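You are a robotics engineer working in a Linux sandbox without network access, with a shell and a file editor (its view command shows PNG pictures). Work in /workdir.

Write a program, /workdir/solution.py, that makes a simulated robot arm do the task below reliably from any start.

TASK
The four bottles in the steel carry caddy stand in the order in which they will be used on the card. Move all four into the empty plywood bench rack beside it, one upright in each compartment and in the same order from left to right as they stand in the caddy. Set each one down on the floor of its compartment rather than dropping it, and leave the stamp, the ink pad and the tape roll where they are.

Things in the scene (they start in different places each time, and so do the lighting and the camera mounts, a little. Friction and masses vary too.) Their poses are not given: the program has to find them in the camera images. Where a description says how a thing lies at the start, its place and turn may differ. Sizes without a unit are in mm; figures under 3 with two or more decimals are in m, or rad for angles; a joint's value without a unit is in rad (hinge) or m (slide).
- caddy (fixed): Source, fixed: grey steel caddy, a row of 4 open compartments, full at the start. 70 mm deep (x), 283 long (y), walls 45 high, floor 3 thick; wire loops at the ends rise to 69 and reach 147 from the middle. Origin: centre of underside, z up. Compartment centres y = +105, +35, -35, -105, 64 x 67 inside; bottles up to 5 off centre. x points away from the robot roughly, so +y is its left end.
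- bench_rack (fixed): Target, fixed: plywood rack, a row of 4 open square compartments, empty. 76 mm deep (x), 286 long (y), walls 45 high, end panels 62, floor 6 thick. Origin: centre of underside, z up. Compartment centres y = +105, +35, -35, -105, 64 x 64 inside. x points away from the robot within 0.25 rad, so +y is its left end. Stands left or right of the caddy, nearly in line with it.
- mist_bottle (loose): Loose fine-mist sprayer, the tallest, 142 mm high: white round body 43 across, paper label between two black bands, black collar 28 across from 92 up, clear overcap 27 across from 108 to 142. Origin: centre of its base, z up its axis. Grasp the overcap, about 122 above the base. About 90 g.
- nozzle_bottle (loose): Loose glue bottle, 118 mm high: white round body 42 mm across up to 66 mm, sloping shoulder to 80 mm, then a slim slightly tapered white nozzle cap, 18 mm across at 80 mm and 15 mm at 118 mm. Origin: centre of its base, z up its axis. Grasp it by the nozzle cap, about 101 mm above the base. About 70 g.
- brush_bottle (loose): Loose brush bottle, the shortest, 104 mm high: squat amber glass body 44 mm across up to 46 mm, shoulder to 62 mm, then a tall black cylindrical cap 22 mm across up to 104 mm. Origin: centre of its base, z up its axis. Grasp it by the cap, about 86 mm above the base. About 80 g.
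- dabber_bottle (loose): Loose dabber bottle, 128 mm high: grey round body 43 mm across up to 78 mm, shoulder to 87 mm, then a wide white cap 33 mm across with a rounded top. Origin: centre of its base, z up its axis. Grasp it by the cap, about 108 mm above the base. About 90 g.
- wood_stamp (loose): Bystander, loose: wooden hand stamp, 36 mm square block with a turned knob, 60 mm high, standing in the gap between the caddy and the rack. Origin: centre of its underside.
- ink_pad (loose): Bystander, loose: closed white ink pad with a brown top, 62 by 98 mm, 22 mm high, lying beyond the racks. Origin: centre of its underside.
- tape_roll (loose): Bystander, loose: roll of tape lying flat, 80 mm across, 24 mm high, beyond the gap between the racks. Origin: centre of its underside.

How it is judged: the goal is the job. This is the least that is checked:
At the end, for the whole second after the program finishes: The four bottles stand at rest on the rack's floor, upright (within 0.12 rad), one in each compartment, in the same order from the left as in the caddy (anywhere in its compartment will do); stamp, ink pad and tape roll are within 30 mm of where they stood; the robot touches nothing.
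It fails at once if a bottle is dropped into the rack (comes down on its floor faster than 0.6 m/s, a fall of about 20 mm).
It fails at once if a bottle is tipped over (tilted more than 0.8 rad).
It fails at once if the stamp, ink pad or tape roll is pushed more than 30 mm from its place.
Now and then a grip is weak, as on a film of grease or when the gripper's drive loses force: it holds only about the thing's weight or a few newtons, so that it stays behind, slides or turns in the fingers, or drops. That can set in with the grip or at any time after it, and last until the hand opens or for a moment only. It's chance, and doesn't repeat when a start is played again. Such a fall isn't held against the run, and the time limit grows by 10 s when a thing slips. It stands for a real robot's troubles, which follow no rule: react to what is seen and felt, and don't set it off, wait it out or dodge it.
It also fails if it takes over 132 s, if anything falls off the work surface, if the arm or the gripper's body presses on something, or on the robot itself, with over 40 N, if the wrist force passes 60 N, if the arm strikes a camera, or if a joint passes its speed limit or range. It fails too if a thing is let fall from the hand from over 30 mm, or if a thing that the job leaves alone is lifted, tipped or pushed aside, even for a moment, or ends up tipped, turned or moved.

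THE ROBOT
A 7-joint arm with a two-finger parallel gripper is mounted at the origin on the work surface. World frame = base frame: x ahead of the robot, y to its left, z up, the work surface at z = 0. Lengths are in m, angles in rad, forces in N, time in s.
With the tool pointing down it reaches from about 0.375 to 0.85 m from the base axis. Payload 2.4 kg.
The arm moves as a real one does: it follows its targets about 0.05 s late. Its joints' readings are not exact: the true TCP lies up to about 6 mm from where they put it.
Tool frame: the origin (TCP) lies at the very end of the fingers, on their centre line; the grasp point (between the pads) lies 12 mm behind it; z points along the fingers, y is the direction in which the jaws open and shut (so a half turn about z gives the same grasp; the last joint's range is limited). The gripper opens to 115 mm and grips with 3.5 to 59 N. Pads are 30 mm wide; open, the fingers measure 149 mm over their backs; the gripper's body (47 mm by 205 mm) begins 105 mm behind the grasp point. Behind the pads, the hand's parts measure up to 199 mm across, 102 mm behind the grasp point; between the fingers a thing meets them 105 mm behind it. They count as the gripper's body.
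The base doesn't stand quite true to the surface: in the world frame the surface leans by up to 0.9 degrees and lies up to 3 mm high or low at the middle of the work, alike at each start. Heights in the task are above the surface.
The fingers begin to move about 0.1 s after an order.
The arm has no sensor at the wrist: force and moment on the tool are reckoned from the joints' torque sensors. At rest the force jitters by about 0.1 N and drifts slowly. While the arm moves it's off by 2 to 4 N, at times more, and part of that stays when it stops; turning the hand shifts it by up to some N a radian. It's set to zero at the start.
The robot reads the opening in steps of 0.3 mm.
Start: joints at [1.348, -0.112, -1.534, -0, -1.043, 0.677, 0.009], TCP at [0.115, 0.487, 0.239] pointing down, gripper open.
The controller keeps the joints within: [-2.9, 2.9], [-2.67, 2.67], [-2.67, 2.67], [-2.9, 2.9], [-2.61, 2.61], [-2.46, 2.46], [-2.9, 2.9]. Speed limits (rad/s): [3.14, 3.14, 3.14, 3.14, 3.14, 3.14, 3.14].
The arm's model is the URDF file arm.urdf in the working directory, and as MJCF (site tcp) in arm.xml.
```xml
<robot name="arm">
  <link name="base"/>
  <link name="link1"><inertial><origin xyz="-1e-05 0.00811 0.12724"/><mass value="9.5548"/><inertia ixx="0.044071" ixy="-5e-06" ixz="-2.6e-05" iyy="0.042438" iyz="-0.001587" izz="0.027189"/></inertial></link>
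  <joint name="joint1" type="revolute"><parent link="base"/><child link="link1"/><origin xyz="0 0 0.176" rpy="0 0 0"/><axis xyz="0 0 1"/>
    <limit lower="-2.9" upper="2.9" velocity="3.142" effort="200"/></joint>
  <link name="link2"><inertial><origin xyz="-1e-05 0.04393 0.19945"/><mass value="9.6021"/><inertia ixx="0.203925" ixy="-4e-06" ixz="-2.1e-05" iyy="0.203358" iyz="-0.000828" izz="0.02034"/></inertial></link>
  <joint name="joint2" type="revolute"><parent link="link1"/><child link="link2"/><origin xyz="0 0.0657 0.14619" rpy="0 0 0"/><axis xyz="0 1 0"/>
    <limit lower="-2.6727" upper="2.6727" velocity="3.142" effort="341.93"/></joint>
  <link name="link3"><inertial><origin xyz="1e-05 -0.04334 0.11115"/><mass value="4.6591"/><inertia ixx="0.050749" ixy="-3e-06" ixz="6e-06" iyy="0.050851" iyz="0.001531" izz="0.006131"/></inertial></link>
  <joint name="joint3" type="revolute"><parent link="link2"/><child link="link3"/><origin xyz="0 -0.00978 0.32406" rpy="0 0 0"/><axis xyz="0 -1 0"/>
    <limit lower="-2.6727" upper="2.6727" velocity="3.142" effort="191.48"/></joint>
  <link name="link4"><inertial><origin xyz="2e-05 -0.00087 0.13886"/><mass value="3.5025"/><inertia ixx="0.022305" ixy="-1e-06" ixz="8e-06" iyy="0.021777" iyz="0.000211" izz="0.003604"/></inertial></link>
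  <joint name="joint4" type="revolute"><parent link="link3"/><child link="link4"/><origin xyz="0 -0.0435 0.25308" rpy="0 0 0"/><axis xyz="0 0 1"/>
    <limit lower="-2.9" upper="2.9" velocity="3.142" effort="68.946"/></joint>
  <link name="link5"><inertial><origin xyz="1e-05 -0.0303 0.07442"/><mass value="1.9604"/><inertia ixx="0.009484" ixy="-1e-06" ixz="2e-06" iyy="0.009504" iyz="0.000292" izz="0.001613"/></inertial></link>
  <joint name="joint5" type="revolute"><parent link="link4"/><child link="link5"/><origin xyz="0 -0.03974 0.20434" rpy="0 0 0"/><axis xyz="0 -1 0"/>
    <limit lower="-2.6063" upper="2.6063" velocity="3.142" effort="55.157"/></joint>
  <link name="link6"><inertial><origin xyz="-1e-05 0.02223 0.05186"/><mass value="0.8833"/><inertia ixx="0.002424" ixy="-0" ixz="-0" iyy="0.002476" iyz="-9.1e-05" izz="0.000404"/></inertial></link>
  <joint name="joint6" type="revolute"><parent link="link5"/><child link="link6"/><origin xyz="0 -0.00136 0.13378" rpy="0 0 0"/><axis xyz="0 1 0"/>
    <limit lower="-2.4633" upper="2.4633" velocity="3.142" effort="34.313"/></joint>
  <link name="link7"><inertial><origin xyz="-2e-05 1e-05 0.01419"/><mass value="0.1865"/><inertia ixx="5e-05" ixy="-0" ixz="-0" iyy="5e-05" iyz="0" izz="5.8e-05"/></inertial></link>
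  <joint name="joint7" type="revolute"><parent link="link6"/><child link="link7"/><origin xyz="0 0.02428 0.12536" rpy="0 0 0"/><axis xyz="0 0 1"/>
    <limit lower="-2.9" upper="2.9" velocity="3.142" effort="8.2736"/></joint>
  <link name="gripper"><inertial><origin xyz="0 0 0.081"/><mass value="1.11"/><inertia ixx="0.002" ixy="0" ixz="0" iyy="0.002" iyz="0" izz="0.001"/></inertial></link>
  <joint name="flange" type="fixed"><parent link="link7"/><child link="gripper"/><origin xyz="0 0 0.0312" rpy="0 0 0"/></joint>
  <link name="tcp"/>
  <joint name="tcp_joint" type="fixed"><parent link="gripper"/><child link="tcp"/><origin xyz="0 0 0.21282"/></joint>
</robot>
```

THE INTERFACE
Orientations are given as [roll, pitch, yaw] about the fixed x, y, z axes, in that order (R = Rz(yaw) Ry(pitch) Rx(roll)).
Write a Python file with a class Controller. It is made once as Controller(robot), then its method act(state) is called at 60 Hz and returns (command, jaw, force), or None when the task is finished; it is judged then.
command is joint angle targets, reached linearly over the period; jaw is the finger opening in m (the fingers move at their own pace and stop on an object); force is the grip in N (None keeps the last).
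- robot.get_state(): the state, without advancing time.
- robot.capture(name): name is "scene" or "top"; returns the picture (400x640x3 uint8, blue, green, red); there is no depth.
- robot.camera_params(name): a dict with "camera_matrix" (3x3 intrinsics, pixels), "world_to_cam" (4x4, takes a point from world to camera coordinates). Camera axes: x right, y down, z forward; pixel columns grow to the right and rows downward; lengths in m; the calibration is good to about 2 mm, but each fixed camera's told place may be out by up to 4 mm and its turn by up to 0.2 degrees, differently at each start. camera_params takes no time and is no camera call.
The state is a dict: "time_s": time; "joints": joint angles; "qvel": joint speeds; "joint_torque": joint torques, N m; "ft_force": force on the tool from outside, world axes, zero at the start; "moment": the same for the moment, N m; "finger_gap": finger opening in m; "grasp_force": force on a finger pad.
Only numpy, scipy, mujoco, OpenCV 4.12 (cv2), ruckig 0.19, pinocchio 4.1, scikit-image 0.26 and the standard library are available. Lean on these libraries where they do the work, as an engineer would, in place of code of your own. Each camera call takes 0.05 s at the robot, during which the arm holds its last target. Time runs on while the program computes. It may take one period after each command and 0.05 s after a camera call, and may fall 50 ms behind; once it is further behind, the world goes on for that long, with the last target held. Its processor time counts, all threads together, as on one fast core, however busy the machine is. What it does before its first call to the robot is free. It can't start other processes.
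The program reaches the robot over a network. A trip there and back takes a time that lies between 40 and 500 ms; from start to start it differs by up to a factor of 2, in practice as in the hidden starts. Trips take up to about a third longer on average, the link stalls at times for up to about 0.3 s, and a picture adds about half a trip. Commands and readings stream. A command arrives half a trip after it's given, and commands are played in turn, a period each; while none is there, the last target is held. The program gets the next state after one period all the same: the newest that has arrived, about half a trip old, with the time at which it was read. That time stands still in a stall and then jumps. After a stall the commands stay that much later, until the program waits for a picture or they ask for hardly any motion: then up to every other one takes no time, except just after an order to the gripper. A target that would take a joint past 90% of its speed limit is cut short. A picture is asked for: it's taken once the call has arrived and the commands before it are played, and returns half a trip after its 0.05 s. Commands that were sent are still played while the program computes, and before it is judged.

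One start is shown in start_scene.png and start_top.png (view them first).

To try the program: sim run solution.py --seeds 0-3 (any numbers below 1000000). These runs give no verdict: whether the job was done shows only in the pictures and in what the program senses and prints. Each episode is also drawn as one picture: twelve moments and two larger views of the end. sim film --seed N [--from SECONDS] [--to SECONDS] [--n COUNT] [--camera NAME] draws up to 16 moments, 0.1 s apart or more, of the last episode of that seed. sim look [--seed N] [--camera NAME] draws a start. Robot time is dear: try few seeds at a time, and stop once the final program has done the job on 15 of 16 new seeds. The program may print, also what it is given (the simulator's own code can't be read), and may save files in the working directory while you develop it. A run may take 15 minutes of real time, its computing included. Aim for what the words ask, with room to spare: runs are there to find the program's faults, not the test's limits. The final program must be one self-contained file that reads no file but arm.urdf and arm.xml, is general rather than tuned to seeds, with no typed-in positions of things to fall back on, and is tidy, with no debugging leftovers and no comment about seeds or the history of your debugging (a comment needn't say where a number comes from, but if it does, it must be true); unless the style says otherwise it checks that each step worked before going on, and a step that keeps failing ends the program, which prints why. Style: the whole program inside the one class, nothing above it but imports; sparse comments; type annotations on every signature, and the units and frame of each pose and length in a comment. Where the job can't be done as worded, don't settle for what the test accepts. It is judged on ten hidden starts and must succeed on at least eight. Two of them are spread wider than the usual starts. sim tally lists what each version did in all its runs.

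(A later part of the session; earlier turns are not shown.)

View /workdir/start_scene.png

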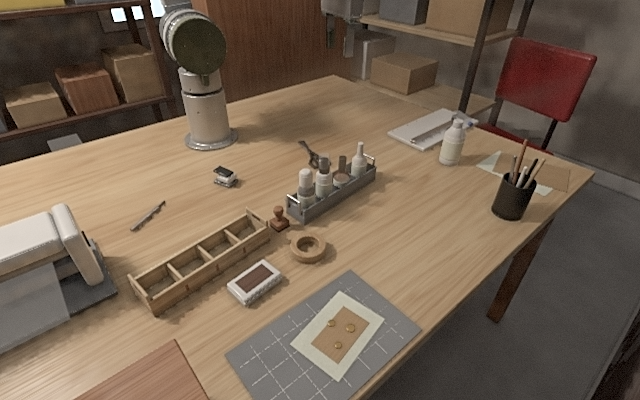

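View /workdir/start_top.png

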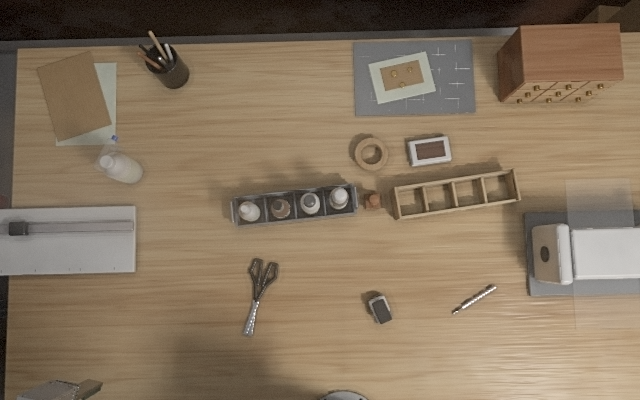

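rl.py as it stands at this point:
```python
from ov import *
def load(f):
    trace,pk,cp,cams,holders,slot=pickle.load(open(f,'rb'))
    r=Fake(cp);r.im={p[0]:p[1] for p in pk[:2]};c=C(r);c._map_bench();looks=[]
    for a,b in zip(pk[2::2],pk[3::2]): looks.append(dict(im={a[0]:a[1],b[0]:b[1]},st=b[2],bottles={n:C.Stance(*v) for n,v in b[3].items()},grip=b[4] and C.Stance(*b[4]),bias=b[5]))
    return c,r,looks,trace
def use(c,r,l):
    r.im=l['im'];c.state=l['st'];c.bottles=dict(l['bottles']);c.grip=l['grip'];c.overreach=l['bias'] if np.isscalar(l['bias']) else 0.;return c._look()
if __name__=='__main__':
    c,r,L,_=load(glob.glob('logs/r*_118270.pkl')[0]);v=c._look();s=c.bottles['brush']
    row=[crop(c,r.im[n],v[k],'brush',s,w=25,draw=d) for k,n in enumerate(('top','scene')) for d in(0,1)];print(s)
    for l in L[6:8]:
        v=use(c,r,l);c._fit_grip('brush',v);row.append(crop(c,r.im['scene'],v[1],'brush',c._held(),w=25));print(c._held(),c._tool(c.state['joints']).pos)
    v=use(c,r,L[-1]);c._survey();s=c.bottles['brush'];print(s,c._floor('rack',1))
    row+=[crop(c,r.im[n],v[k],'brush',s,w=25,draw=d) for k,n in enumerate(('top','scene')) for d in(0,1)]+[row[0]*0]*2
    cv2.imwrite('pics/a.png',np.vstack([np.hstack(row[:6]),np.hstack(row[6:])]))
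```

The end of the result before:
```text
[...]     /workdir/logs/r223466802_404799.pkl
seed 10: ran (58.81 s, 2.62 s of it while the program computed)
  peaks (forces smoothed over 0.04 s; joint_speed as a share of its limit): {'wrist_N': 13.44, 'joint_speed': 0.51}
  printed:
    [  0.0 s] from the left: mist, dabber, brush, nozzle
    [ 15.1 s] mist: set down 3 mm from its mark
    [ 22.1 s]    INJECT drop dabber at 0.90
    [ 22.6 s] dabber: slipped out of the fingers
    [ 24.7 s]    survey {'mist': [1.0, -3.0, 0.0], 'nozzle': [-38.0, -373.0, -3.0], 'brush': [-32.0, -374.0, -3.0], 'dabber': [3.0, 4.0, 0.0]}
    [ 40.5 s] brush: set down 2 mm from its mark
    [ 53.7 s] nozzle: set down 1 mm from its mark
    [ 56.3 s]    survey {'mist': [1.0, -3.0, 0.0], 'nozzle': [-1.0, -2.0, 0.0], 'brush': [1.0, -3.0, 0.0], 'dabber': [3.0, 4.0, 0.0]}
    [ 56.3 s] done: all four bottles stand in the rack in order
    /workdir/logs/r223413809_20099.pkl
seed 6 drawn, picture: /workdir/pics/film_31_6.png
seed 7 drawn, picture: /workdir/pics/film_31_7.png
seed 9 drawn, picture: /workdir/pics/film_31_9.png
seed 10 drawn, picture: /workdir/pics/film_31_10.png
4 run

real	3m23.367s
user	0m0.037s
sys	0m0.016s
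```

```bash
cd /workdir; cat > v6.py <<'E'
from rl import *
c,r,L,tr=load(sys.argv[1]);name=sys.argv[2];v=c._look();s=c.bottles[name];print(s,c.holders)
row=[crop(c,r.im[n],v[k],name,s,w=25) for k,n in enumerate(('top','scene'))]
for l in L[:int(sys.argv[3])]:
    v=use(c,r,l)
    if c.grip is not None:
        e=c._held();print('shares',[round(c._unhidden(name,e,[w])[1],2) for w in v]);c._fit_grip(name,v);s=c._held();print(e.base*1000,(s.base-e.base)*1000,s.axis,c.overreach)
    else: s,q=c._find_standing(name,v,c._floor('rack',c.slot[name]));print(s.base*1000,c._tool(c.state['joints']).pos*1000,q)
    row+=[crop(c,r.im[n],v[k],name,s,w=25) for k,n in enumerate(('top','scene'))]
row+=[row[0]*0]*(-len(row)%6)
cv2.imwrite('pics/a.png',np.vstack([np.hstack(row[i:i+6]) for i in range(0,len(row),6)]))
E
python v6.py logs/r223466802_404799.pkl dabber 4
```

View /workdir/pics/a.png

View /workdir/pics/film_31_6.png

```text
[  0.0 s] from the left: brush, mist, nozzle, dabber
Stance(base=array([0.573, 0.098, 0.003]), axis=array([0., 0., 1.])) {'caddy': array([0.567, 0.202, 0.064]), 'rack': array([ 0.575, -0.181,  0.131])}
shares [0.4, np.float32(0.69)]
[572.553  97.567  94.864] [0.681 5.054 0.999] [0.001 0.    1.   ] 0.0005966794430011774
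shares [np.float32(0.52), np.float32(0.66)]
[ 588.246 -284.643   95.574] [-1.253  1.852  0.001] [ 0. -0.  1.] 9.53984167522061e-05
shares [np.float32(0.54), np.float32(0.64)]
[ 588.645 -285.647   95.361] [ 2.977  0.388 -5.999] [-0.  0.  1.] 0.0013066451025416262
[ 598.803 -290.223    6.   ] [ 590.305 -289.043  191.463] 0.910213784817028
```

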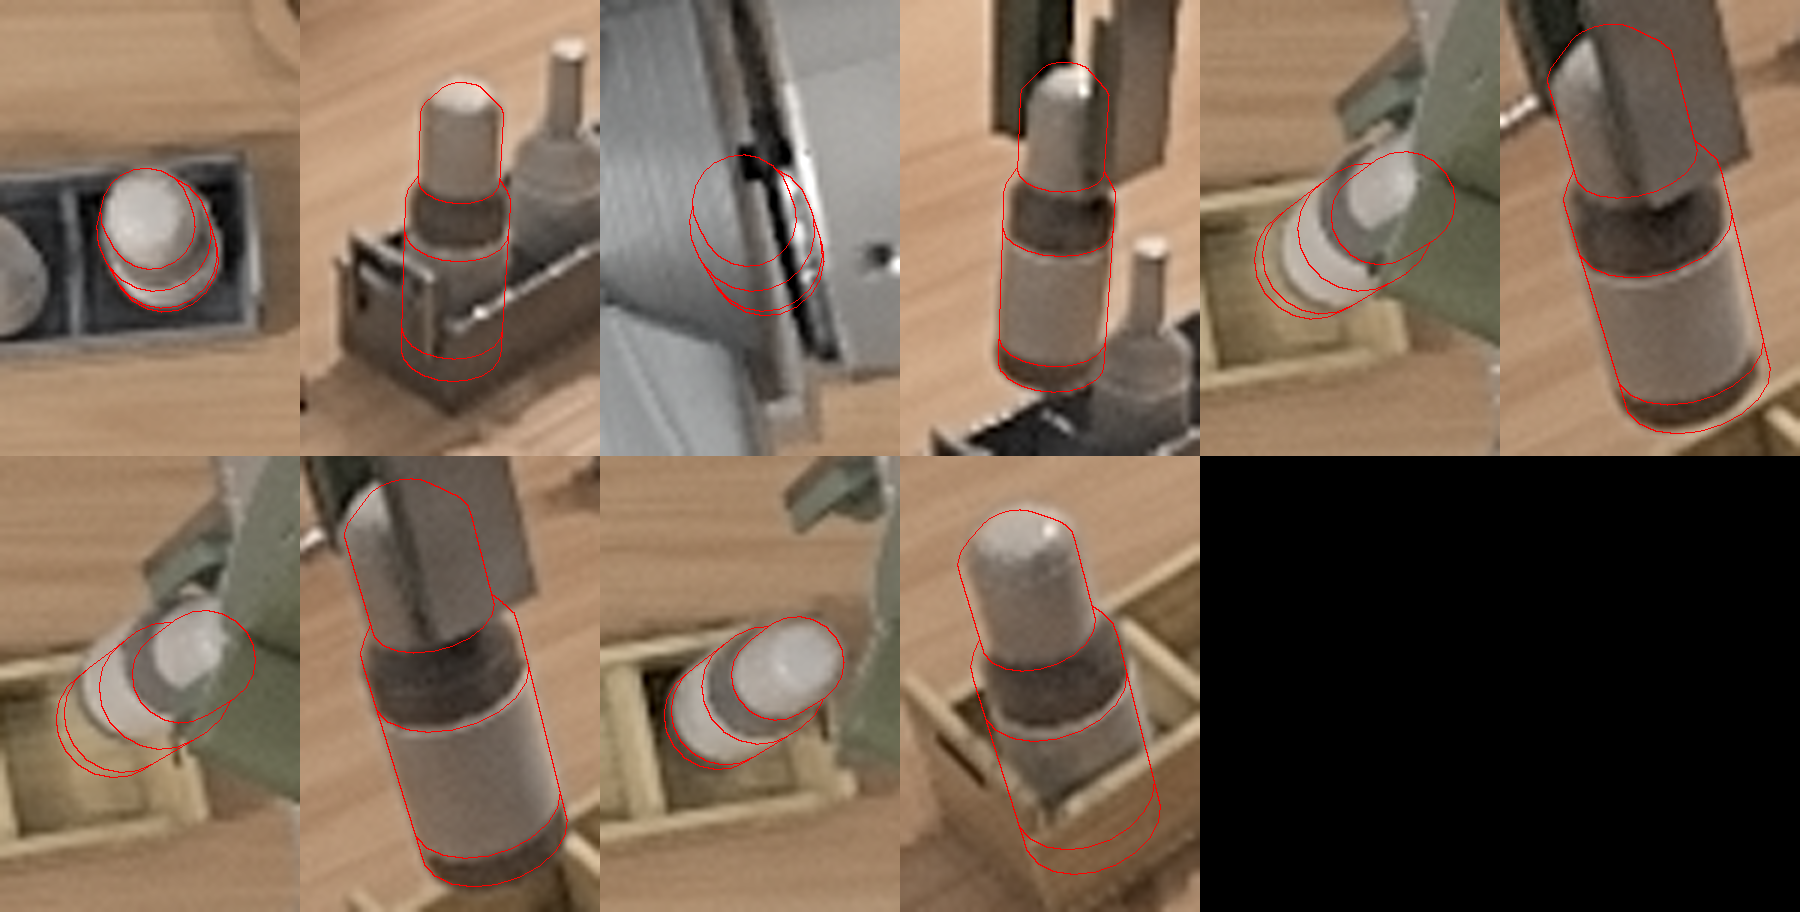

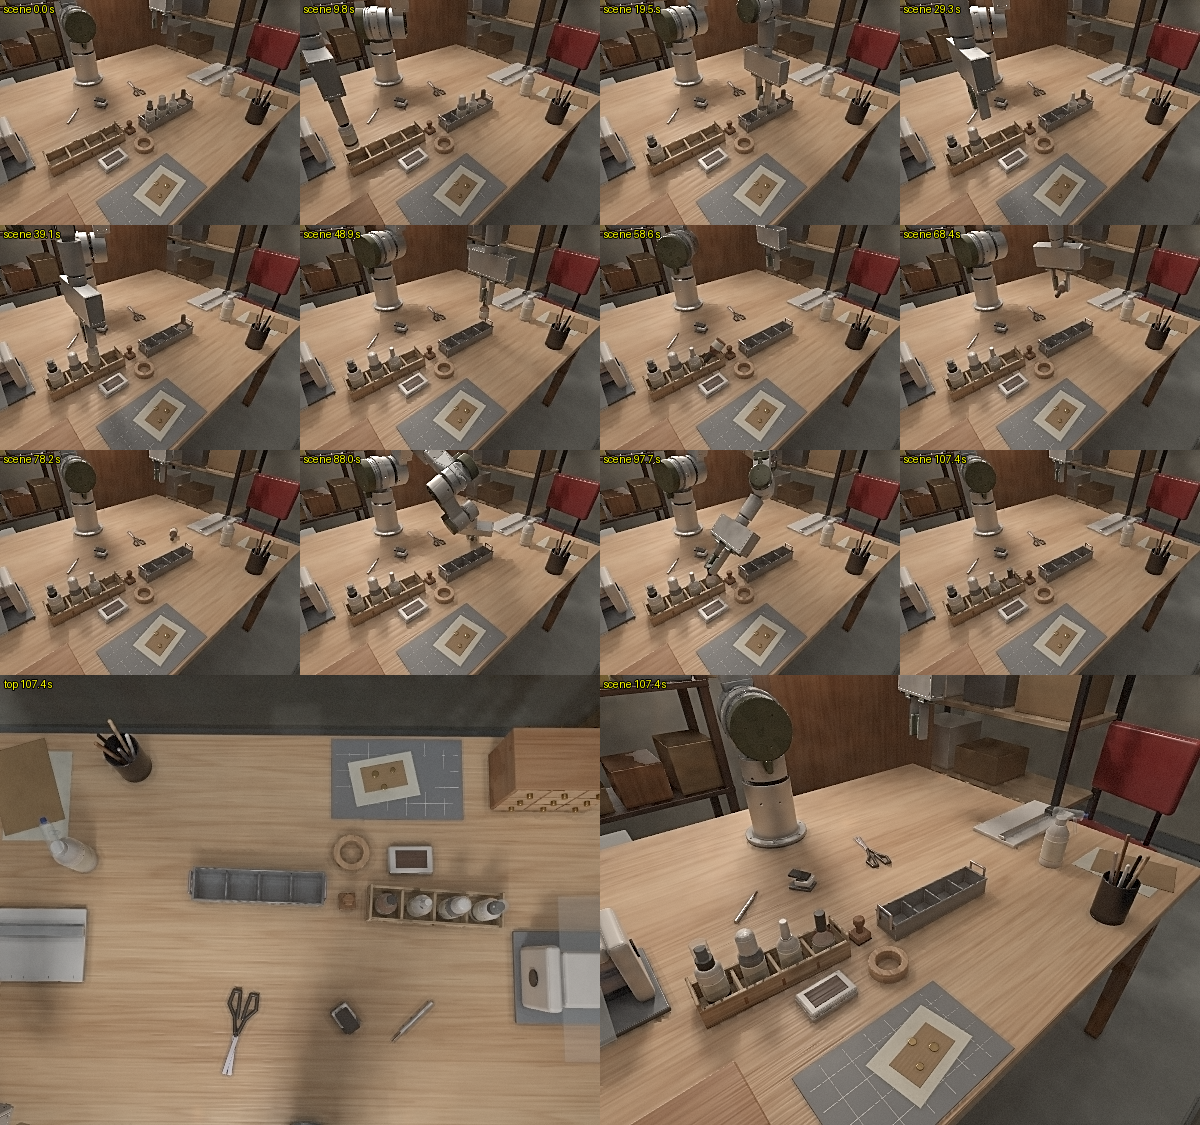

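```bash
cd /workdir; cat > v7.py <<'E'
from rl import *
C._say=lambda *a:None
for f in sorted(glob.glob('logs/r*.pkl')):
    c,r,L,tr=load(f);print(f,c.holders['rack'])
    S0=dict(c.bottles)
    for i,l in enumerate(L):
        if l['grip'] is None or i+1>=len(L) or L[i+1]['grip'] is not None or abs(L[i+1]['st']['joints']-c.home).max()<.05: continue
        name=[n for n in c.KINDS if n not in l['bottles']][0]
        v=use(c,r,l);e=c._held();gap=c.state['finger_gap']
        if e.axis[2]<.99 or c._tool(c.state['joints']).rot[2,2]>-.99: continue
        c.overreach=0;tcp=c._tool(c.state['joints']).pos
        sh=float(c._unhidden(name,e,v[:1])[1]);pf=''
        if sh>.41:
            s,q=c._polish(name,e,v);pf=f"free: cap-tcp {((s.base+s.axis*c.KINDS[name].grasp-tcp)*1000).round(1)} base-tcp {((s.base-tcp)[:2]*1000).round(1)} ax {s.axis[:2]} q{q:.2f}"
        v=use(c,r,L[i+1]);c.overreach=0;s,q=c._find_standing(name,v,c._floor('rack',c.slot[name]))
        t=c._tool(c.state['joints']).pos
        g=[st for st,_,_,h in tr if h and st['time_s']<l['st']['time_s']];k=max(j for j in range(len(g)) if j==0 or g[j]['time_s']-g[j-1]['time_s']>2);p0=c._tool(g[k]['joints']).pos
        print('  ',name.ljust(6),round(gap*1000,1),'pick b-tcp',((S0[name].base-p0)[:2]*1000).round(1),'placed b-tcp',((s.base-t)[:2]*1000).round(1),pf)
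E
python v7.py
```

```text
logs/r222644546_341588.pkl [ 0.534  0.181 -0.035]
   nozzle 15.9 pick b-tcp [ 0.1 -0. ] placed b-tcp [-1.  -0.6] 
   brush  21.4 pick b-tcp [ 3.4 -0.7] placed b-tcp [4.9 2.5] 
   mist   26.6 pick b-tcp [ 5.9 -0. ] placed b-tcp [3.1 2.9] 
   dabber 32.6 pick b-tcp [ 5.9 -0.1] placed b-tcp [-0.8  7.3] 
logs/r222647459_307652.pkl [ 0.472 -0.129 -0.128]
   dabber 32.6 pick b-tcp [0. 0.] placed b-tcp [-4.4 -1.7] free: cap-tcp [ 2.  -2.1 17.3] base-tcp [-0.1 -4.3] ax [0.019 0.021] q0.86
   mist   26.6 pick b-tcp [0.6 0. ] placed b-tcp [-2.3 -1.5] 
   brush  21.4 pick b-tcp [1.4 0.2] placed b-tcp [ 1.8 -1.6] 
   nozzle 15.6 pick b-tcp [ 4.  -0.2] placed b-tcp [ 4.  -2.9] 
logs/r222648336_118270.pkl [ 0.515 -0.174 -0.165]
   nozzle 15.9 pick b-tcp [0.1 0. ] placed b-tcp [ 3.9 -0.9] free: cap-tcp [ 6.7 12.5  1.4] base-tcp [-11.2  -2.4] ax [0.177 0.147] q0.69
   mist   26.9 pick b-tcp [ 3.9 -0.8] placed b-tcp [2.6 0.4] 
   brush  21.4 pick b-tcp [ 4.1 -0.2] placed b-tcp [ 9.1 -6.4] 
   dabber 32.6 pick b-tcp [ 5.3 -0.5] placed b-tcp [1.1 0.7] 
logs/r222648411_307418.pkl [ 0.542  0.257 -0.161]
   mist   26.6 pick b-tcp [-1.1  0.9] placed b-tcp [-3.7 -4.5] free: cap-tcp [ 1.2 -0.8 14.8] base-tcp [3.1 7.1] ax [-0.016 -0.065] q0.93
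   brush  21.4 pick b-tcp [ 2.1 -0.4] placed b-tcp [ 1.3 -0.1] 
   dabber 32.3 pick b-tcp [ 2.7 -0.5] placed b-tcp [0.6 3.1] 
   nozzle 15.6 pick b-tcp [ 3.8 -0.9] placed b-tcp [ 2.1 -5.1] 
logs/r222858068_945.pkl [0.509 0.122 0.045]
   nozzle 15.6 pick b-tcp [ 0.1 -0.1] placed b-tcp [0.3 6.8] 
   dabber 32.3 pick b-tcp [ 3.1 -1.3] placed b-tcp [-2.1  9.1] 
   mist   26.6 pick b-tcp [ 3.4 -1.8] placed b-tcp [3.9 6.4] 
logs/r222873897_404799.pkl [ 0.575 -0.181  0.131]
   dabber 33.4 pick b-tcp [-0.1  0. ] placed b-tcp [-1.6 -2.9] free: cap-tcp [-2.8  3.7  8. ] base-tcp [-9.4  1.6] ax [0.061 0.019] q0.96
   nozzle 16.2 pick b-tcp [-8.  -2.3] placed b-tcp [ 2.1 -0.3] free: cap-tcp [-9.2  8.7 -3.9] base-tcp [-21.4   8.2] ax [0.12  0.004] q0.74
logs/r222901683_276813.pkl [ 0.459  0.21  -0.013]
   mist   26.6 pick b-tcp [-0.2 -0.1] placed b-tcp [-4.   2.7] free: cap-tcp [ 1.3  2.8 15.1] base-tcp [-1.6  5.1] ax [ 0.023 -0.019] q1.01
   dabber 32.6 pick b-tcp [-2.5  0.9] placed b-tcp [-2.3  3.1] 
   nozzle 15.6 pick b-tcp [ 0.6 -0.2] placed b-tcp [-3.   0.3] 
logs/r223019435_108962.pkl [ 0.546 -0.272 -0.056]
   mist   26.6 pick b-tcp [-0.1 -0.4] placed b-tcp [ 2.3 -3.9] free: cap-tcp [-2.3 -0.1 17. ] base-tcp [ 0.4 -2.6] ax [-0.022  0.02 ] q1.01
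   dabber 32.6 pick b-tcp [0.3 0. ] placed b-tcp [-2.2 -1.8] free: cap-tcp [ 1.5 -3.2 17.1] base-tcp [ 1.4 -3.2] ax [ 0. -0.] q0.96
   nozzle 15.6 pick b-tcp [-0.3  0.5] placed b-tcp [ 0.4 -2.5] free: cap-tcp [-5.8  1.2  2.8] base-tcp [-12.4   3.5] ax [ 0.065 -0.022] q0.81
logs/r223385525_276813.pkl [ 0.459  0.21  -0.013]
   mist   26.6 pick b-tcp [-0.4 -0. ] placed b-tcp [-4.1  2.8] free: cap-tcp [ 1.3  1.8 14.9] base-tcp [-1.6  4.2] ax [ 0.023 -0.019] q1.01
   dabber 32.6 pick b-tcp [-0.1 -0. ] placed b-tcp [-2.5  2.7] 
   nozzle 15.6 pick b-tcp [ 0.6 -0.3] placed b-tcp [-1.9  1.4] 
logs/r223413809_20099.pkl [ 0.526  0.148 -0.029]
   mist   26.9 pick b-tcp [-0.2 -0.3] placed b-tcp [-1.4  3.3] 
   brush  21.4 pick b-tcp [-0.   0.3] placed b-tcp [5.7 2.1] 
   nozzle 15.3 pick b-tcp [ 2.9 -2.2] placed b-tcp [5.7 1.4] 
logs/r223466802_404799.pkl [ 0.575 -0.181  0.131]
   dabber 32.6 pick b-tcp [-0.  -0.1] placed b-tcp [ 9.7 -1.8] free: cap-tcp [10.4 -1.6 18.7] base-tcp [15.  -1.2] ax [-0.042 -0.004] q0.89
   nozzle 15.9 pick b-tcp [1.6 0.5] placed b-tcp [10.2  0.8] free: cap-tcp [-1.   8.8  4.4] base-tcp [-8.6  4.8] ax [0.075 0.04 ] q0.72
   brush  21.4 pick b-tcp [6.2 3.2] placed b-tcp [8.5 1. ] 
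logs/r223483866_108962.pkl [ 0.546 -0.272 -0.056]
   mist   26.6 pick b-tcp [-0.2 -0.4] placed b-tcp [ 4.3 -5.5] free: cap-tcp [-2.3 -0.2 17. ] base-tcp [ 0.4 -2.6] ax [-0.022  0.02 ] q1.01
   dabber 32.6 pick b-tcp [0.3 0. ] placed b-tcp [-2.2 -1.8] free: cap-tcp [ 1.5 -3.2 17.1] base-tcp [ 1.4 -3.2] ax [ 0. -0.] q0.95
   nozzle 15.6 pick b-tcp [0.8 0.2] placed b-tcp [ 0.6 -2.5] free: cap-tcp [-3.9  2.2  3.8] base-tcp [-12.6   2.7] ax [ 0.086 -0.005] q0.84
```

```bash
cd /workdir; cat > v8.py <<'E'
from rl import *
C._say=lambda *a:None
for f in sys.argv[1:]:
    c,r,L,tr=load(f);print(f)
    for st,q,jaw,h in tr[150:1000:15]:
        p=c._tool(q).pos;print(round(st['time_s'],2),(p*1000).round(1),((c._tool(st['joints']).pos-p)*1000).round(1),st['ft_force'].round(1),round(st['finger_gap']*1000,1),round(st['grasp_force'],1),q.round(2))
E
python v8.py logs/r222873897_404799.pkl logs/r223466802_404799.pkl; python v6.py logs/r222873897_404799.pkl dabber 3
```

View /workdir/pics/a.png

```text
logs/r222873897_404799.pkl
3.91 [573.   97.6 113.3] [-1.8 -0.4 10.7] [-0.2 -1.2 -1.4] 69.0 0.0 [ 0.18  0.16 -1.51  0.   -0.88  0.59 -1.46]
4.16 [573.   97.6 111. ] [-0.3 -0.1 -0.8] [-0.8 -0.  -2.6] 69.0 0.0 [ 0.18  0.16 -1.52  0.   -0.88  0.58 -1.46]
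4.41 [573.   97.6 111. ] [ 0.1 -0.1 -0.6] [-1.5  1.7 -0.8] 69.0 0.0 [ 0.18  0.16 -1.52  0.   -0.88  0.58 -1.46]
4.64 [573.   97.6 106.5] [ 0.3 -0.   3.5] [-0.7 -0.3 -0.4] 69.0 0.0 [ 0.18  0.17 -1.52  0.   -0.88  0.58 -1.46]
4.91 [573.   97.6  99. ] [1.  0.1 5.5] [0.7 1.2 0.9] 69.0 0.0 [ 0.18  0.17 -1.53  0.   -0.87  0.57 -1.46]
5.15 [573.   97.6  99. ] [-0.1 -0.1 -0.3] [-1.   0.1 -1.2] 69.0 0.0 [ 0.18  0.17 -1.53  0.   -0.87  0.57 -1.46]
5.41 [573.   97.6  99. ] [ 0.3 -0.   0.2] [ 0.8 -0.1 -1.5] 56.4 0.0 [ 0.18  0.17 -1.53  0.   -0.87  0.57 -1.46]
5.66 [573.   97.6  99. ] [ 0.  -0.  -0.2] [-0.4 -0.3  0. ] 33.4 19.6 [ 0.18  0.17 -1.53  0.   -0.87  0.57 -1.46]
5.9 [573.   97.6  99.8] [ 0.  -0.1 -0.9] [ 0.  -0.2 -2.3] 33.4 19.6 [ 0.18  0.17 -1.53  0.   -0.87  0.57 -1.46]
6.16 [573.   97.6 115.8] [ -1.3  -0.2 -16.2] [ 0.8 -0.3 -4.9] 33.4 19.6 [ 0.18  0.16 -1.51  0.   -0.88  0.59 -1.46]
6.41 [573.   97.6 149.9] [ -0.2  -0.1 -19.9] [-0.5  0.3 -3.3] 33.4 19.6 [ 0.18  0.14 -1.47  0.   -0.9   0.63 -1.46]
6.65 [573.   97.6 180.8] [  0.7   0.1 -13.5] [ 0.3  0.4 -2.9] 33.4 19.6 [ 0.18  0.13 -1.42  0.   -0.92  0.67 -1.46]
6.9 [573.   97.6 190.9] [ 0.5 -0.  -1.8] [ 0.2 -0.2 -3.6] 33.4 19.6 [ 0.18  0.12 -1.41 -0.   -0.93  0.69 -1.46]
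7.42 [573.   97.6 191. ] [-0.1 -0.1 -0. ] [ 0.1  0.1 -3.7] 33.4 19.6 [ 0.18  0.12 -1.4  -0.   -0.93  0.69 -1.46]
7.67 [573.1  93.9 191. ] [-0.3  3.6 -0.1] [ 0.  -0.1 -3.4] 33.4 19.6 [ 0.17  0.12 -1.41 -0.   -0.93  0.69 -1.47]
7.92 [574.7  53.7 191. ] [ 0.3 29.2  2.7] [ 0.6  1.2 -1.8] 33.4 19.6 [ 0.1   0.11 -1.42  0.   -0.93  0.68 -1.54]
8.18 [578.2 -35.  191. ] [-1.7 52.1  2.6] [-0.8  2.7 -2. ] 33.4 19.6 [-0.05  0.12 -1.41  0.   -0.93  0.68 -1.71]
8.43 [ 582.7 -145.3  190.9] [-4.4 57.2  2.7] [-1.5  2.  -3.1] 33.4 19.6 [-0.24  0.18 -1.35  0.   -0.91  0.71 -1.91]
8.68 [ 586.3 -236.6  190.9] [-4.  41.5  1.9] [ 0.4  1.7 -3. ] 33.4 19.6 [-0.38  0.26 -1.26  0.   -0.87  0.75 -2.07]
8.92 [ 588.1 -280.2  190.9] [-3.3 16.4  0.7] [-0.1  0.2 -2.6] 33.4 19.6 [-0.44  0.32 -1.2   0.   -0.85  0.78 -2.14]
9.16 [ 588.3 -285.   190.9] [-0.9  0.7  0.2] [-0.5  1.2 -0.8] 33.4 19.6 [-0.44  0.32 -1.19  0.   -0.85  0.78 -2.15]
9.77 [ 588.3 -285.   190.9] [0.1 0.5 0. ] [-1.4  0.3 -1.6] 33.4 19.6 [-0.44  0.32 -1.19  0.   -0.85  0.78 -2.15]
10.02 [ 589.5 -286.9  184.2] [ 1.2 -0.2  6.9] [-0.   0.3 -3.3] 33.4 19.6 [-0.45  0.33 -1.19  0.   -0.84  0.77 -2.15]
10.26 [ 589.5 -286.9  154.4] [ 2.1 -0.7 16.2] [ 0.9  0.8 -1. ] 33.4 19.6 [-0.45  0.34 -1.24  0.   -0.83  0.73 -2.15]
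10.52 [ 589.5 -286.9  152.9] [-0.1  0.5 -1.4] [-0.4  0.8 -2.3] 33.4 19.6 [-0.45  0.34 -1.24  0.   -0.83  0.73 -2.15]
10.77 [ 589.5 -286.9  152.9] [ 0.   0.1 -1.5] [-0.3 -0.3 -1.3] 33.4 19.6 [-0.45  0.34 -1.24  0.   -0.83  0.73 -2.15]
11.02 [ 589.5 -286.9  152.9] [-0.4  0.3 -1.7] [-0.4  0.6 -3. ] 33.4 19.6 [-0.45  0.34 -1.24  0.   -0.83  0.73 -2.15]
11.27 [ 589.5 -286.9  152.2] [ 0.2 -0.2  0.3] [-1.4  0.3 -2.1] 33.4 19.6 [-0.45  0.34 -1.24  0.   -0.83  0.73 -2.15]
11.52 [ 589.5 -286.9  145.9] [ 1.6 -0.9  6.7] [-1.1 -0.2 -2.9] 33.4 19.6 [-0.45  0.35 -1.25  0.   -0.82  0.72 -2.15]
11.76 [ 589.5 -286.9  140.4] [ 1.  -0.6  7.1] [-1.7 -0.4 -2.6] 33.4 19.6 [-0.45  0.35 -1.26  0.   -0.82  0.71 -2.15]
12.02 [ 589.5 -286.9  132.9] [ 0.  -0.1  3.8] [-0.1 -0.4 -2.2] 33.4 19.6 [-0.45  0.35 -1.27  0.   -0.82  0.7  -2.15]
12.26 [ 589.5 -286.9  125.4] [-0.3  0.1  4.8] [ 0.9  0.1 -3. ] 33.4 19.6 [-0.45  0.36 -1.28  0.   -0.81  0.7  -2.15]
12.51 [ 589.5 -286.9  118.9] [-0.3 -0.   5.9] [-0.5 -1.6 -1.7] 33.4 19.6 [-0.45  0.36 -1.28  0.   -0.81  0.69 -2.15]
12.77 [ 589.5 -286.9  111.4] [ 0.  -0.1  5.7] [-0.6  0.1 -1.4] 33.4 19.6 [-0.45  0.37 -1.29  0.   -0.81  0.68 -2.15]
13.02 [ 589.5 -286.9  107. ] [-0.  -0.1  2.6] [ 0.2 -0.9 -1.4] 33.4 19.6 [-0.45  0.37 -1.3   0.   -0.8   0.67 -2.15]
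13.27 [ 589.5 -286.9  104. ] [ 0.1 -0.2  2.1] [-0.7 -1.3 -2.3] 33.4 19.6 [-0.45  0.37 -1.3   0.   -0.8   0.67 -2.15]
13.52 [ 589.5 -286.9  101. ] [-0.  -0.1  1.9] [-0.4 -0.3 -1.7] 33.4 19.6 [-0.45  0.37 -1.3   0.   -0.8   0.67 -2.15]
13.77 [ 589.5 -286.9   98. ] [-0.  -0.2  2.2] [-0.7 -1.2 -0.1] 33.4 19.6 [-0.45  0.38 -1.31  0.   -0.8   0.66 -2.15]
14.02 [ 589.5 -286.9   97.4] [ 0.5 -0.9  2.6] [-3.  -0.5  9.5] 33.4 20.0 [-0.45  0.38 -1.31  0.   -0.8   0.66 -2.15]
14.26 [ 589.5 -286.9  100.3] [ 0.5 -1.  -0.3] [-2.7 -0.4  8.8] 33.4 20.0 [-0.45  0.37 -1.3   0.   -0.8   0.66 -2.15]
14.52 [ 589.5 -286.9  100.3] [ 0.5 -0.4 -1.9] [-0.3  0.1 -1.3] 38.4 0.1 [-0.45  0.37 -1.3   0.   -0.8   0.66 -2.15]
14.77 [ 589.5 -286.9  100.3] [-0.4  0.  -2.5] [-1.   0.3 -1.5] 66.6 0.0 [-0.45  0.37 -1.3   0.   -0.8   0.66 -2.15]
15.01 [ 589.5 -286.9  123.6] [ -2.4   0.7 -25.2] [-0.3  0.7 -2.7] 69.0 0.0 [-0.45  0.36 -1.28  0.   -0.81  0.69 -2.15]
15.26 [ 589.5 -286.9  178.9] [  0.8  -0.7 -27.4] [-0.5 -0.5 -4. ] 69.0 0.0 [-0.45  0.33 -1.2   0.   -0.84  0.76 -2.15]
15.78 [ 589.6 -286.5  190. ] [ 0.4 -1.   2.1] [-0.2  1.6 -1.2] 69.0 0.0 [-0.45  0.33 -1.19  0.   -0.85  0.78 -2.15]
16.03 [ 599.6 -251.5  190. ] [ -9.  -31.1   0.1] [-2.2 -4.7 -1.5] 57.5 0.0 [-0.39  0.31 -1.2   0.   -0.85  0.77 -2.09]
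16.28 [ 618.  -140.6  190. ] [-10.4 -68.2  -1.8] [-0.2 -2.5 -1.9] 52.1 0.0 [-0.22  0.27 -1.25  0.   -0.87  0.75 -1.9 ]
16.53 [611.9   8.1 190. ] [  6.6 -76.5  -1.2] [ 0.  -1.7 -1.8] 52.1 0.0 [ 0.02  0.21 -1.32  0.   -0.89  0.72 -1.64]
16.78 [582.1 122.1 190. ] [ 14.8 -48.5  -0.4] [-0.6 -0.3 -1.7] 52.1 0.0 [ 0.21  0.16 -1.37  0.   -0.91  0.7  -1.43]
17.03 [564.3 165.  190. ] [  3.9 -11.2   0.1] [-0.2  1.2 -3. ] 52.1 0.0 [ 0.29  0.14 -1.39  0.   -0.92  0.69 -1.34]
17.28 [563.4 166.9 187.1] [ 0.  -1.1  2.7] [ 0.2 -0.8 -2.1] 52.1 0.0 [ 0.3   0.14 -1.39  0.   -0.92  0.69 -1.34]
17.53 [563.4 166.9 151.9] [-0.6 -0.2 28.7] [-0.9 -0.7  0.5] 52.1 0.0 [ 0.3   0.16 -1.44  0.   -0.9   0.64 -1.34]
17.77 [563.4 166.9 110.7] [-1.3 -1.  23. ] [-0.3 -0.2 -0.3] 52.1 0.0 [ 0.3   0.18 -1.5   0.   -0.87  0.59 -1.34]
18.02 [563.4 166.9 104. ] [-1.5 -0.7 -1.1] [-0.1  0.4  0.2] 52.1 0.0 [ 0.3   0.19 -1.51  0.   -0.87  0.58 -1.34]
18.28 [563.4 166.9 104. ] [-0.4 -0.6 -1.1] [-0.8 -0.1 -1.4] 52.1 0.0 [ 0.3   0.19 -1.51  0.   -0.87  0.58 -1.34]
18.53 [563.4 166.9 100. ] [ 0.1 -0.1  3.3] [ 0.1  0.2 -1.2] 52.1 0.0 [ 0.3   0.19 -1.51  0.   -0.87  0.58 -1.34]
18.78 [563.4 166.9  92.5] [0.6 0.  5. ] [ 0.2  1.6 -0.3] 52.1 0.0 [ 0.3   0.2  -1.52  0.   -0.86  0.57 -1.34]
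logs/r223466802_404799.pkl
4.08 [573.   97.6 113.3] [-1.7 -0.3 15. ] [ 0.6  1.5 -2.8] 69.0 0.0 [ 0.18  0.16 -1.51  0.   -0.88  0.59 -1.46]
4.33 [573.   97.6 111. ] [-0.8 -0.1 -1.3] [-1.3  0.5 -0.2] 69.0 0.0 [ 0.18  0.16 -1.52  0.   -0.88  0.58 -1.46]
4.59 [573.   97.6 110.7] [ 0.1  0.  -0.3] [-0.9  0.1  0.3] 69.0 0.0 [ 0.18  0.16 -1.52  0.   -0.88  0.58 -1.46]
4.84 [573.   97.6 105. ] [1.1 0.2 5. ] [-0.9  1.1 -1.5] 69.0 0.0 [ 0.18  0.17 -1.52  0.   -0.87  0.58 -1.46]
5.09 [573.   97.6  99. ] [0.6 0.1 3.8] [0.5 0.9 0. ] 69.0 0.0 [ 0.18  0.17 -1.53  0.   -0.87  0.57 -1.46]
5.35 [573.   97.6  99. ] [0.3 0.1 0.2] [-0.  -0.2 -1.1] 69.0 0.0 [ 0.18  0.17 -1.53  0.   -0.87  0.57 -1.46]
5.6 [573.   97.6  99. ] [-0.2  0.  -0.2] [-1.3  0.5 -1. ] 50.4 0.1 [ 0.18  0.17 -1.53  0.   -0.87  0.57 -1.46]
5.84 [573.   97.6  99. ] [ 0.1  0.  -0.2] [-0.  -0.2 -2.4] 33.4 19.6 [ 0.18  0.17 -1.53  0.   -0.87  0.57 -1.46]
6.09 [573.   97.6 100.1] [-0.   0.1 -1.3] [-0.4  0.2 -1.9] 33.4 19.6 [ 0.18  0.17 -1.53  0.   -0.87  0.57 -1.46]
6.35 [573.   97.6 117.7] [ -0.6  -0.  -17.4] [ 0.1 -0.3 -4.8] 33.4 19.6 [ 0.18  0.16 -1.51  0.   -0.88  0.59 -1.46]
6.6 [573.   97.6 152.4] [  0.6   0.2 -19.1] [ 0.2  0.8 -3.2] 33.4 19.6 [ 0.18  0.14 -1.46  0.   -0.91  0.63 -1.46]
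6.85 [573.   97.6 182.2] [  0.7   0.2 -11.7] [-1.2 -0.  -2.4] 33.4 19.6 [ 0.18  0.13 -1.42  0.   -0.92  0.67 -1.46]
7.1 [573.   97.6 191. ] [ 0.4  0.1 -1.1] [ 1.1 -0.  -3.2] 33.4 19.6 [ 0.18  0.12 -1.4  -0.   -0.93  0.69 -1.46]
7.62 [573.   97.6 191. ] [-0.1  0.  -0. ] [ 0.2 -0.2 -3.6] 33.4 19.6 [ 0.18  0.12 -1.4  -0.   -0.93  0.69 -1.46]
7.87 [573.1  93.9 191. ] [-0.3  3.7 -0.1] [-0.1 -0.2 -3.7] 33.4 19.6 [ 0.17  0.12 -1.41  0.   -0.93  0.69 -1.47]
8.11 [574.7  53.7 191. ] [ 0.2 30.6  2.5] [-2.   2.8 -3. ] 33.4 19.6 [ 0.1   0.11 -1.42  0.   -0.93  0.68 -1.54]
8.37 [578.2 -35.  190.9] [-1.6 51.4  2.8] [-0.1  2.9 -2. ] 33.4 19.6 [-0.05  0.12 -1.41  0.   -0.93  0.68 -1.71]
8.61 [ 582.6 -145.2  190.9] [-4.5 60.3  2.8] [-1.2  1.1 -2.3] 33.4 19.6 [-0.24  0.18 -1.35  0.   -0.91  0.71 -1.91]
8.86 [ 586.3 -236.5  190.9] [-4.3 44.   2.1] [ 0.6  0.2 -3.1] 33.4 19.6 [-0.38  0.26 -1.26  0.   -0.87  0.75 -2.07]
9.11 [ 588.  -280.1  190.8] [-3.6 15.7  0.8] [ 0.4 -0.7 -1.1] 33.4 19.6 [-0.44  0.32 -1.2   0.   -0.85  0.78 -2.14]
9.36 [ 588.2 -284.9  190.8] [-1.   0.3  0.3] [-0.9  2.4 -3.5] 33.4 19.6 [-0.44  0.32 -1.19  0.   -0.85  0.78 -2.15]
9.96 [ 588.2 -284.9  190.8] [-0.   0.1  0. ] [-0.5  0.2 -1.8] 33.4 19.6 [-0.44  0.32 -1.19  0.   -0.85  0.78 -2.15]
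10.22 [ 589.5 -286.8  184.1] [1.4 0.3 6.8] [-0.1  0.2 -1.9] 33.4 19.6 [-0.45  0.33 -1.2   0.   -0.84  0.77 -2.15]
10.47 [ 589.5 -286.8  154.3] [ 1.8 -0.2 14.5] [-0.6 -0.5 -1.6] 33.4 19.6 [-0.45  0.34 -1.24  0.   -0.83  0.73 -2.15]
10.72 [ 589.5 -286.8  152.8] [-0.3  0.2 -1.3] [-0.6  0.3 -2. ] 33.4 19.6 [-0.45  0.34 -1.24  0.   -0.83  0.73 -2.15]
10.97 [ 589.5 -286.8  152.8] [-0.1  0.1 -1.5] [-0.4  0.9 -1.6] 32.6 19.9 [-0.45  0.34 -1.24  0.   -0.83  0.73 -2.15]
11.22 [ 589.5 -286.8  152.8] [-0.5  0.4 -1.7] [-1.2  0.2 -2.1] 32.6 19.9 [-0.45  0.34 -1.24  0.   -0.83  0.73 -2.15]
11.46 [ 589.5 -286.8  152.1] [ 0.2 -0.   0.2] [-0.6  0.2 -2.4] 32.6 19.9 [-0.45  0.34 -1.24  0.   -0.83  0.73 -2.15]
11.72 [ 589.5 -286.8  145.8] [ 1.7 -0.7  6.7] [-1.4 -0.4 -3.6] 32.6 19.9 [-0.45  0.35 -1.25  0.   -0.82  0.72 -2.15]
11.97 [ 589.5 -286.8  139.8] [ 1.2 -0.5  7.1] [-0.3 -0.9 -2.1] 32.6 19.9 [-0.45  0.35 -1.26  0.   -0.82  0.71 -2.15]
12.12 [ 589.5 -286.8  133.8] [ 0.7 -0.2  7.5] [-1.1  0.9 -0.7] 32.6 19.9 [-0.45  0.35 -1.26  0.   -0.82  0.71 -2.15]
12.47 [ 589.5 -286.8  134.1] [ 0.7 -1.6  5. ] [-4.7  0.9 17.1] 32.6 20.0 [-0.45  0.35 -1.26  0.   -0.82  0.71 -2.15]
12.72 [ 589.5 -286.8  138.2] [ 0.7 -1.6  0.9] [-4.4  0.4 17.1] 32.6 20.0 [-0.45  0.35 -1.26  0.   -0.82  0.71 -2.15]
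12.97 [ 589.5 -286.8  140. ] [ 0.7 -1.4 -0.7] [-3.9 -0.1 14.2] 32.6 20.0 [-0.45  0.35 -1.26  0.   -0.82  0.71 -2.15]
13.22 [ 589.5 -286.8  164.4] [ -0.3  -0.1 -24.1] [ 0.1 -2.3 -4.6] 32.6 19.9 [-0.45  0.34 -1.22  0.   -0.83  0.75 -2.15]
13.47 [ 589.5 -286.8  188.7] [ 2.2 -1.6 -6.6] [-0.5 -0.3 -2.3] 32.6 19.9 [-0.45  0.33 -1.19  0.   -0.85  0.78 -2.15]
13.72 [ 589.5 -286.8  189.2] [-0.2 -0.4  0.2] [ 0.5 -0.9 -4.5] 32.6 19.9 [-0.45  0.33 -1.19  0.   -0.85  0.78 -2.15]
14.36 [ 586.6 -287.2  190.4] [ 2.9 -0.1 -0.6] [ 0.6  0.4 -4.1] 32.6 19.9 [-0.45  0.32 -1.19  0.   -0.85  0.78 -2.15]
14.6 [ 586.5 -287.2  170.1] [-0.2  1.3 19.1] [ 0.6  0.3 -0.4] 32.6 19.9 [-0.45  0.33 -1.22  0.   -0.84  0.75 -2.15]
14.86 [ 586.5 -287.2  157.2] [-2.8  2.3 -1.1] [-0.8  0.8 -2.8] 32.6 19.9 [-0.45  0.33 -1.24  0.   -0.83  0.73 -2.15]
15.11 [ 586.5 -287.2  157.2] [-1.8  1.1 -2.2] [-1.1  1.5 -2.7] 32.6 19.9 [-0.45  0.33 -1.24  0.   -0.83  0.73 -2.15]
15.36 [ 586.5 -287.2  157.2] [-1.   0.5 -1.1] [-0.9  0.9 -3.3] 32.6 19.9 [-0.45  0.33 -1.24  0.   -0.83  0.73 -2.15]
15.61 [ 586.5 -287.2  155.4] [-0.   0.1  1.9] [-0.2  0.2 -2.9] 32.6 19.9 [-0.45  0.33 -1.24  0.   -0.83  0.73 -2.15]
15.85 [ 586.5 -287.2  148.7] [ 2.6 -1.2  7.4] [-0.   1.8 -1. ] 32.6 19.9 [-0.45  0.34 -1.25  0.   -0.83  0.72 -2.15]
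16.11 [ 586.5 -287.2  141.2] [ 0.6 -0.3  4.4] [-0.5  0.3 -1.9] 32.6 19.9 [-0.45  0.34 -1.26  0.   -0.83  0.71 -2.15]
16.36 [ 586.5 -287.2  133.7] [ 0.1 -0.   3.8] [-0.8 -0.6 -0.5] 32.6 19.9 [-0.45  0.35 -1.27  0.   -0.82  0.7  -2.15]
16.61 [ 586.5 -287.2  126.2] [0.1 0.  3.7] [-0.5 -0.7 -2.3] 32.6 19.9 [-0.45  0.35 -1.28  0.   -0.82  0.69 -2.15]
16.86 [ 586.5 -287.2  118.7] [0.  0.  3.7] [ 0.1  0.4 -1.3] 32.6 19.9 [-0.45  0.35 -1.29  0.   -0.81  0.68 -2.15]
17.09 [ 586.5 -287.2  111.4] [0. 0. 4.] [-1.  -0.7 -1.5] 32.6 19.9 [-0.45  0.36 -1.3   0.   -0.81  0.67 -2.15]
17.36 [ 586.5 -287.2  108.6] [ 0.6 -0.3  2.5] [-0.3 -0.6 -1.7] 32.6 19.9 [-0.45  0.36 -1.3   0.   -0.81  0.67 -2.15]
17.61 [ 586.5 -287.2  105.6] [ 0.1 -0.   2.1] [-0.5  0.3 -0.2] 32.6 19.9 [-0.45  0.36 -1.31  0.   -0.81  0.67 -2.15]
17.86 [ 586.5 -287.2  102.6] [0.  0.  2.1] [-1.1  0.1  0.2] 32.6 19.9 [-0.45  0.37 -1.31  0.   -0.8   0.66 -2.15]
18.11 [ 586.5 -287.2   99.8] [0.1 0.  2. ] [-0.4  1.1  3.8] 32.6 19.9 [-0.45  0.37 -1.31  0.   -0.8   0.66 -2.15]
18.36 [ 586.5 -287.2  101. ] [ 0.5 -0.5  0.6] [-2.   0.8  8.1] 32.6 19.9 [-0.45  0.37 -1.31  0.   -0.8   0.66 -2.15]
18.61 [ 586.5 -287.2  101.9] [ 0.5 -0.5 -0.3] [-1.7  0.7  7.8] 32.6 19.9 [-0.45  0.37 -1.31  0.   -0.8   0.66 -2.15]
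18.86 [ 586.5 -287.2  101.9] [ 0.7 -0.3 -0.7] [-0.7  1.1 -0.2] 56.2 0.0 [-0.45  0.37 -1.31  0.   -0.8   0.66 -2.15]
19.11 [ 586.5 -287.2  111. ] [  0.4  -0.1 -10.4] [-0.4 -0.8 -1. ] 68.8 0.0 [-0.45  0.36 -1.3   0.   -0.81  0.67 -2.15]
[  0.0 s] from the left: brush, mist, nozzle, dabber
Stance(base=array([0.573, 0.098, 0.003]), axis=array([0., 0., 1.])) {'caddy': array([0.567, 0.202, 0.064]), 'rack': array([ 0.575, -0.181,  0.131])}
shares [0.4, np.float32(0.69)]
[572.587  97.545  94.825] [0.682 5.054 0.999] [0.001 0.    1.   ] 0.000596689207402193
shares [np.float32(0.52), np.float32(0.66)]
[ 588.421 -284.108   95.528] [-1.254  1.851  0.002] [ 0.    -0.001  1.   ] 9.533961895668457e-05
[ 590.303 -291.223    6.   ] [ 592.011 -288.409  191.749] 0.925318820879105
```

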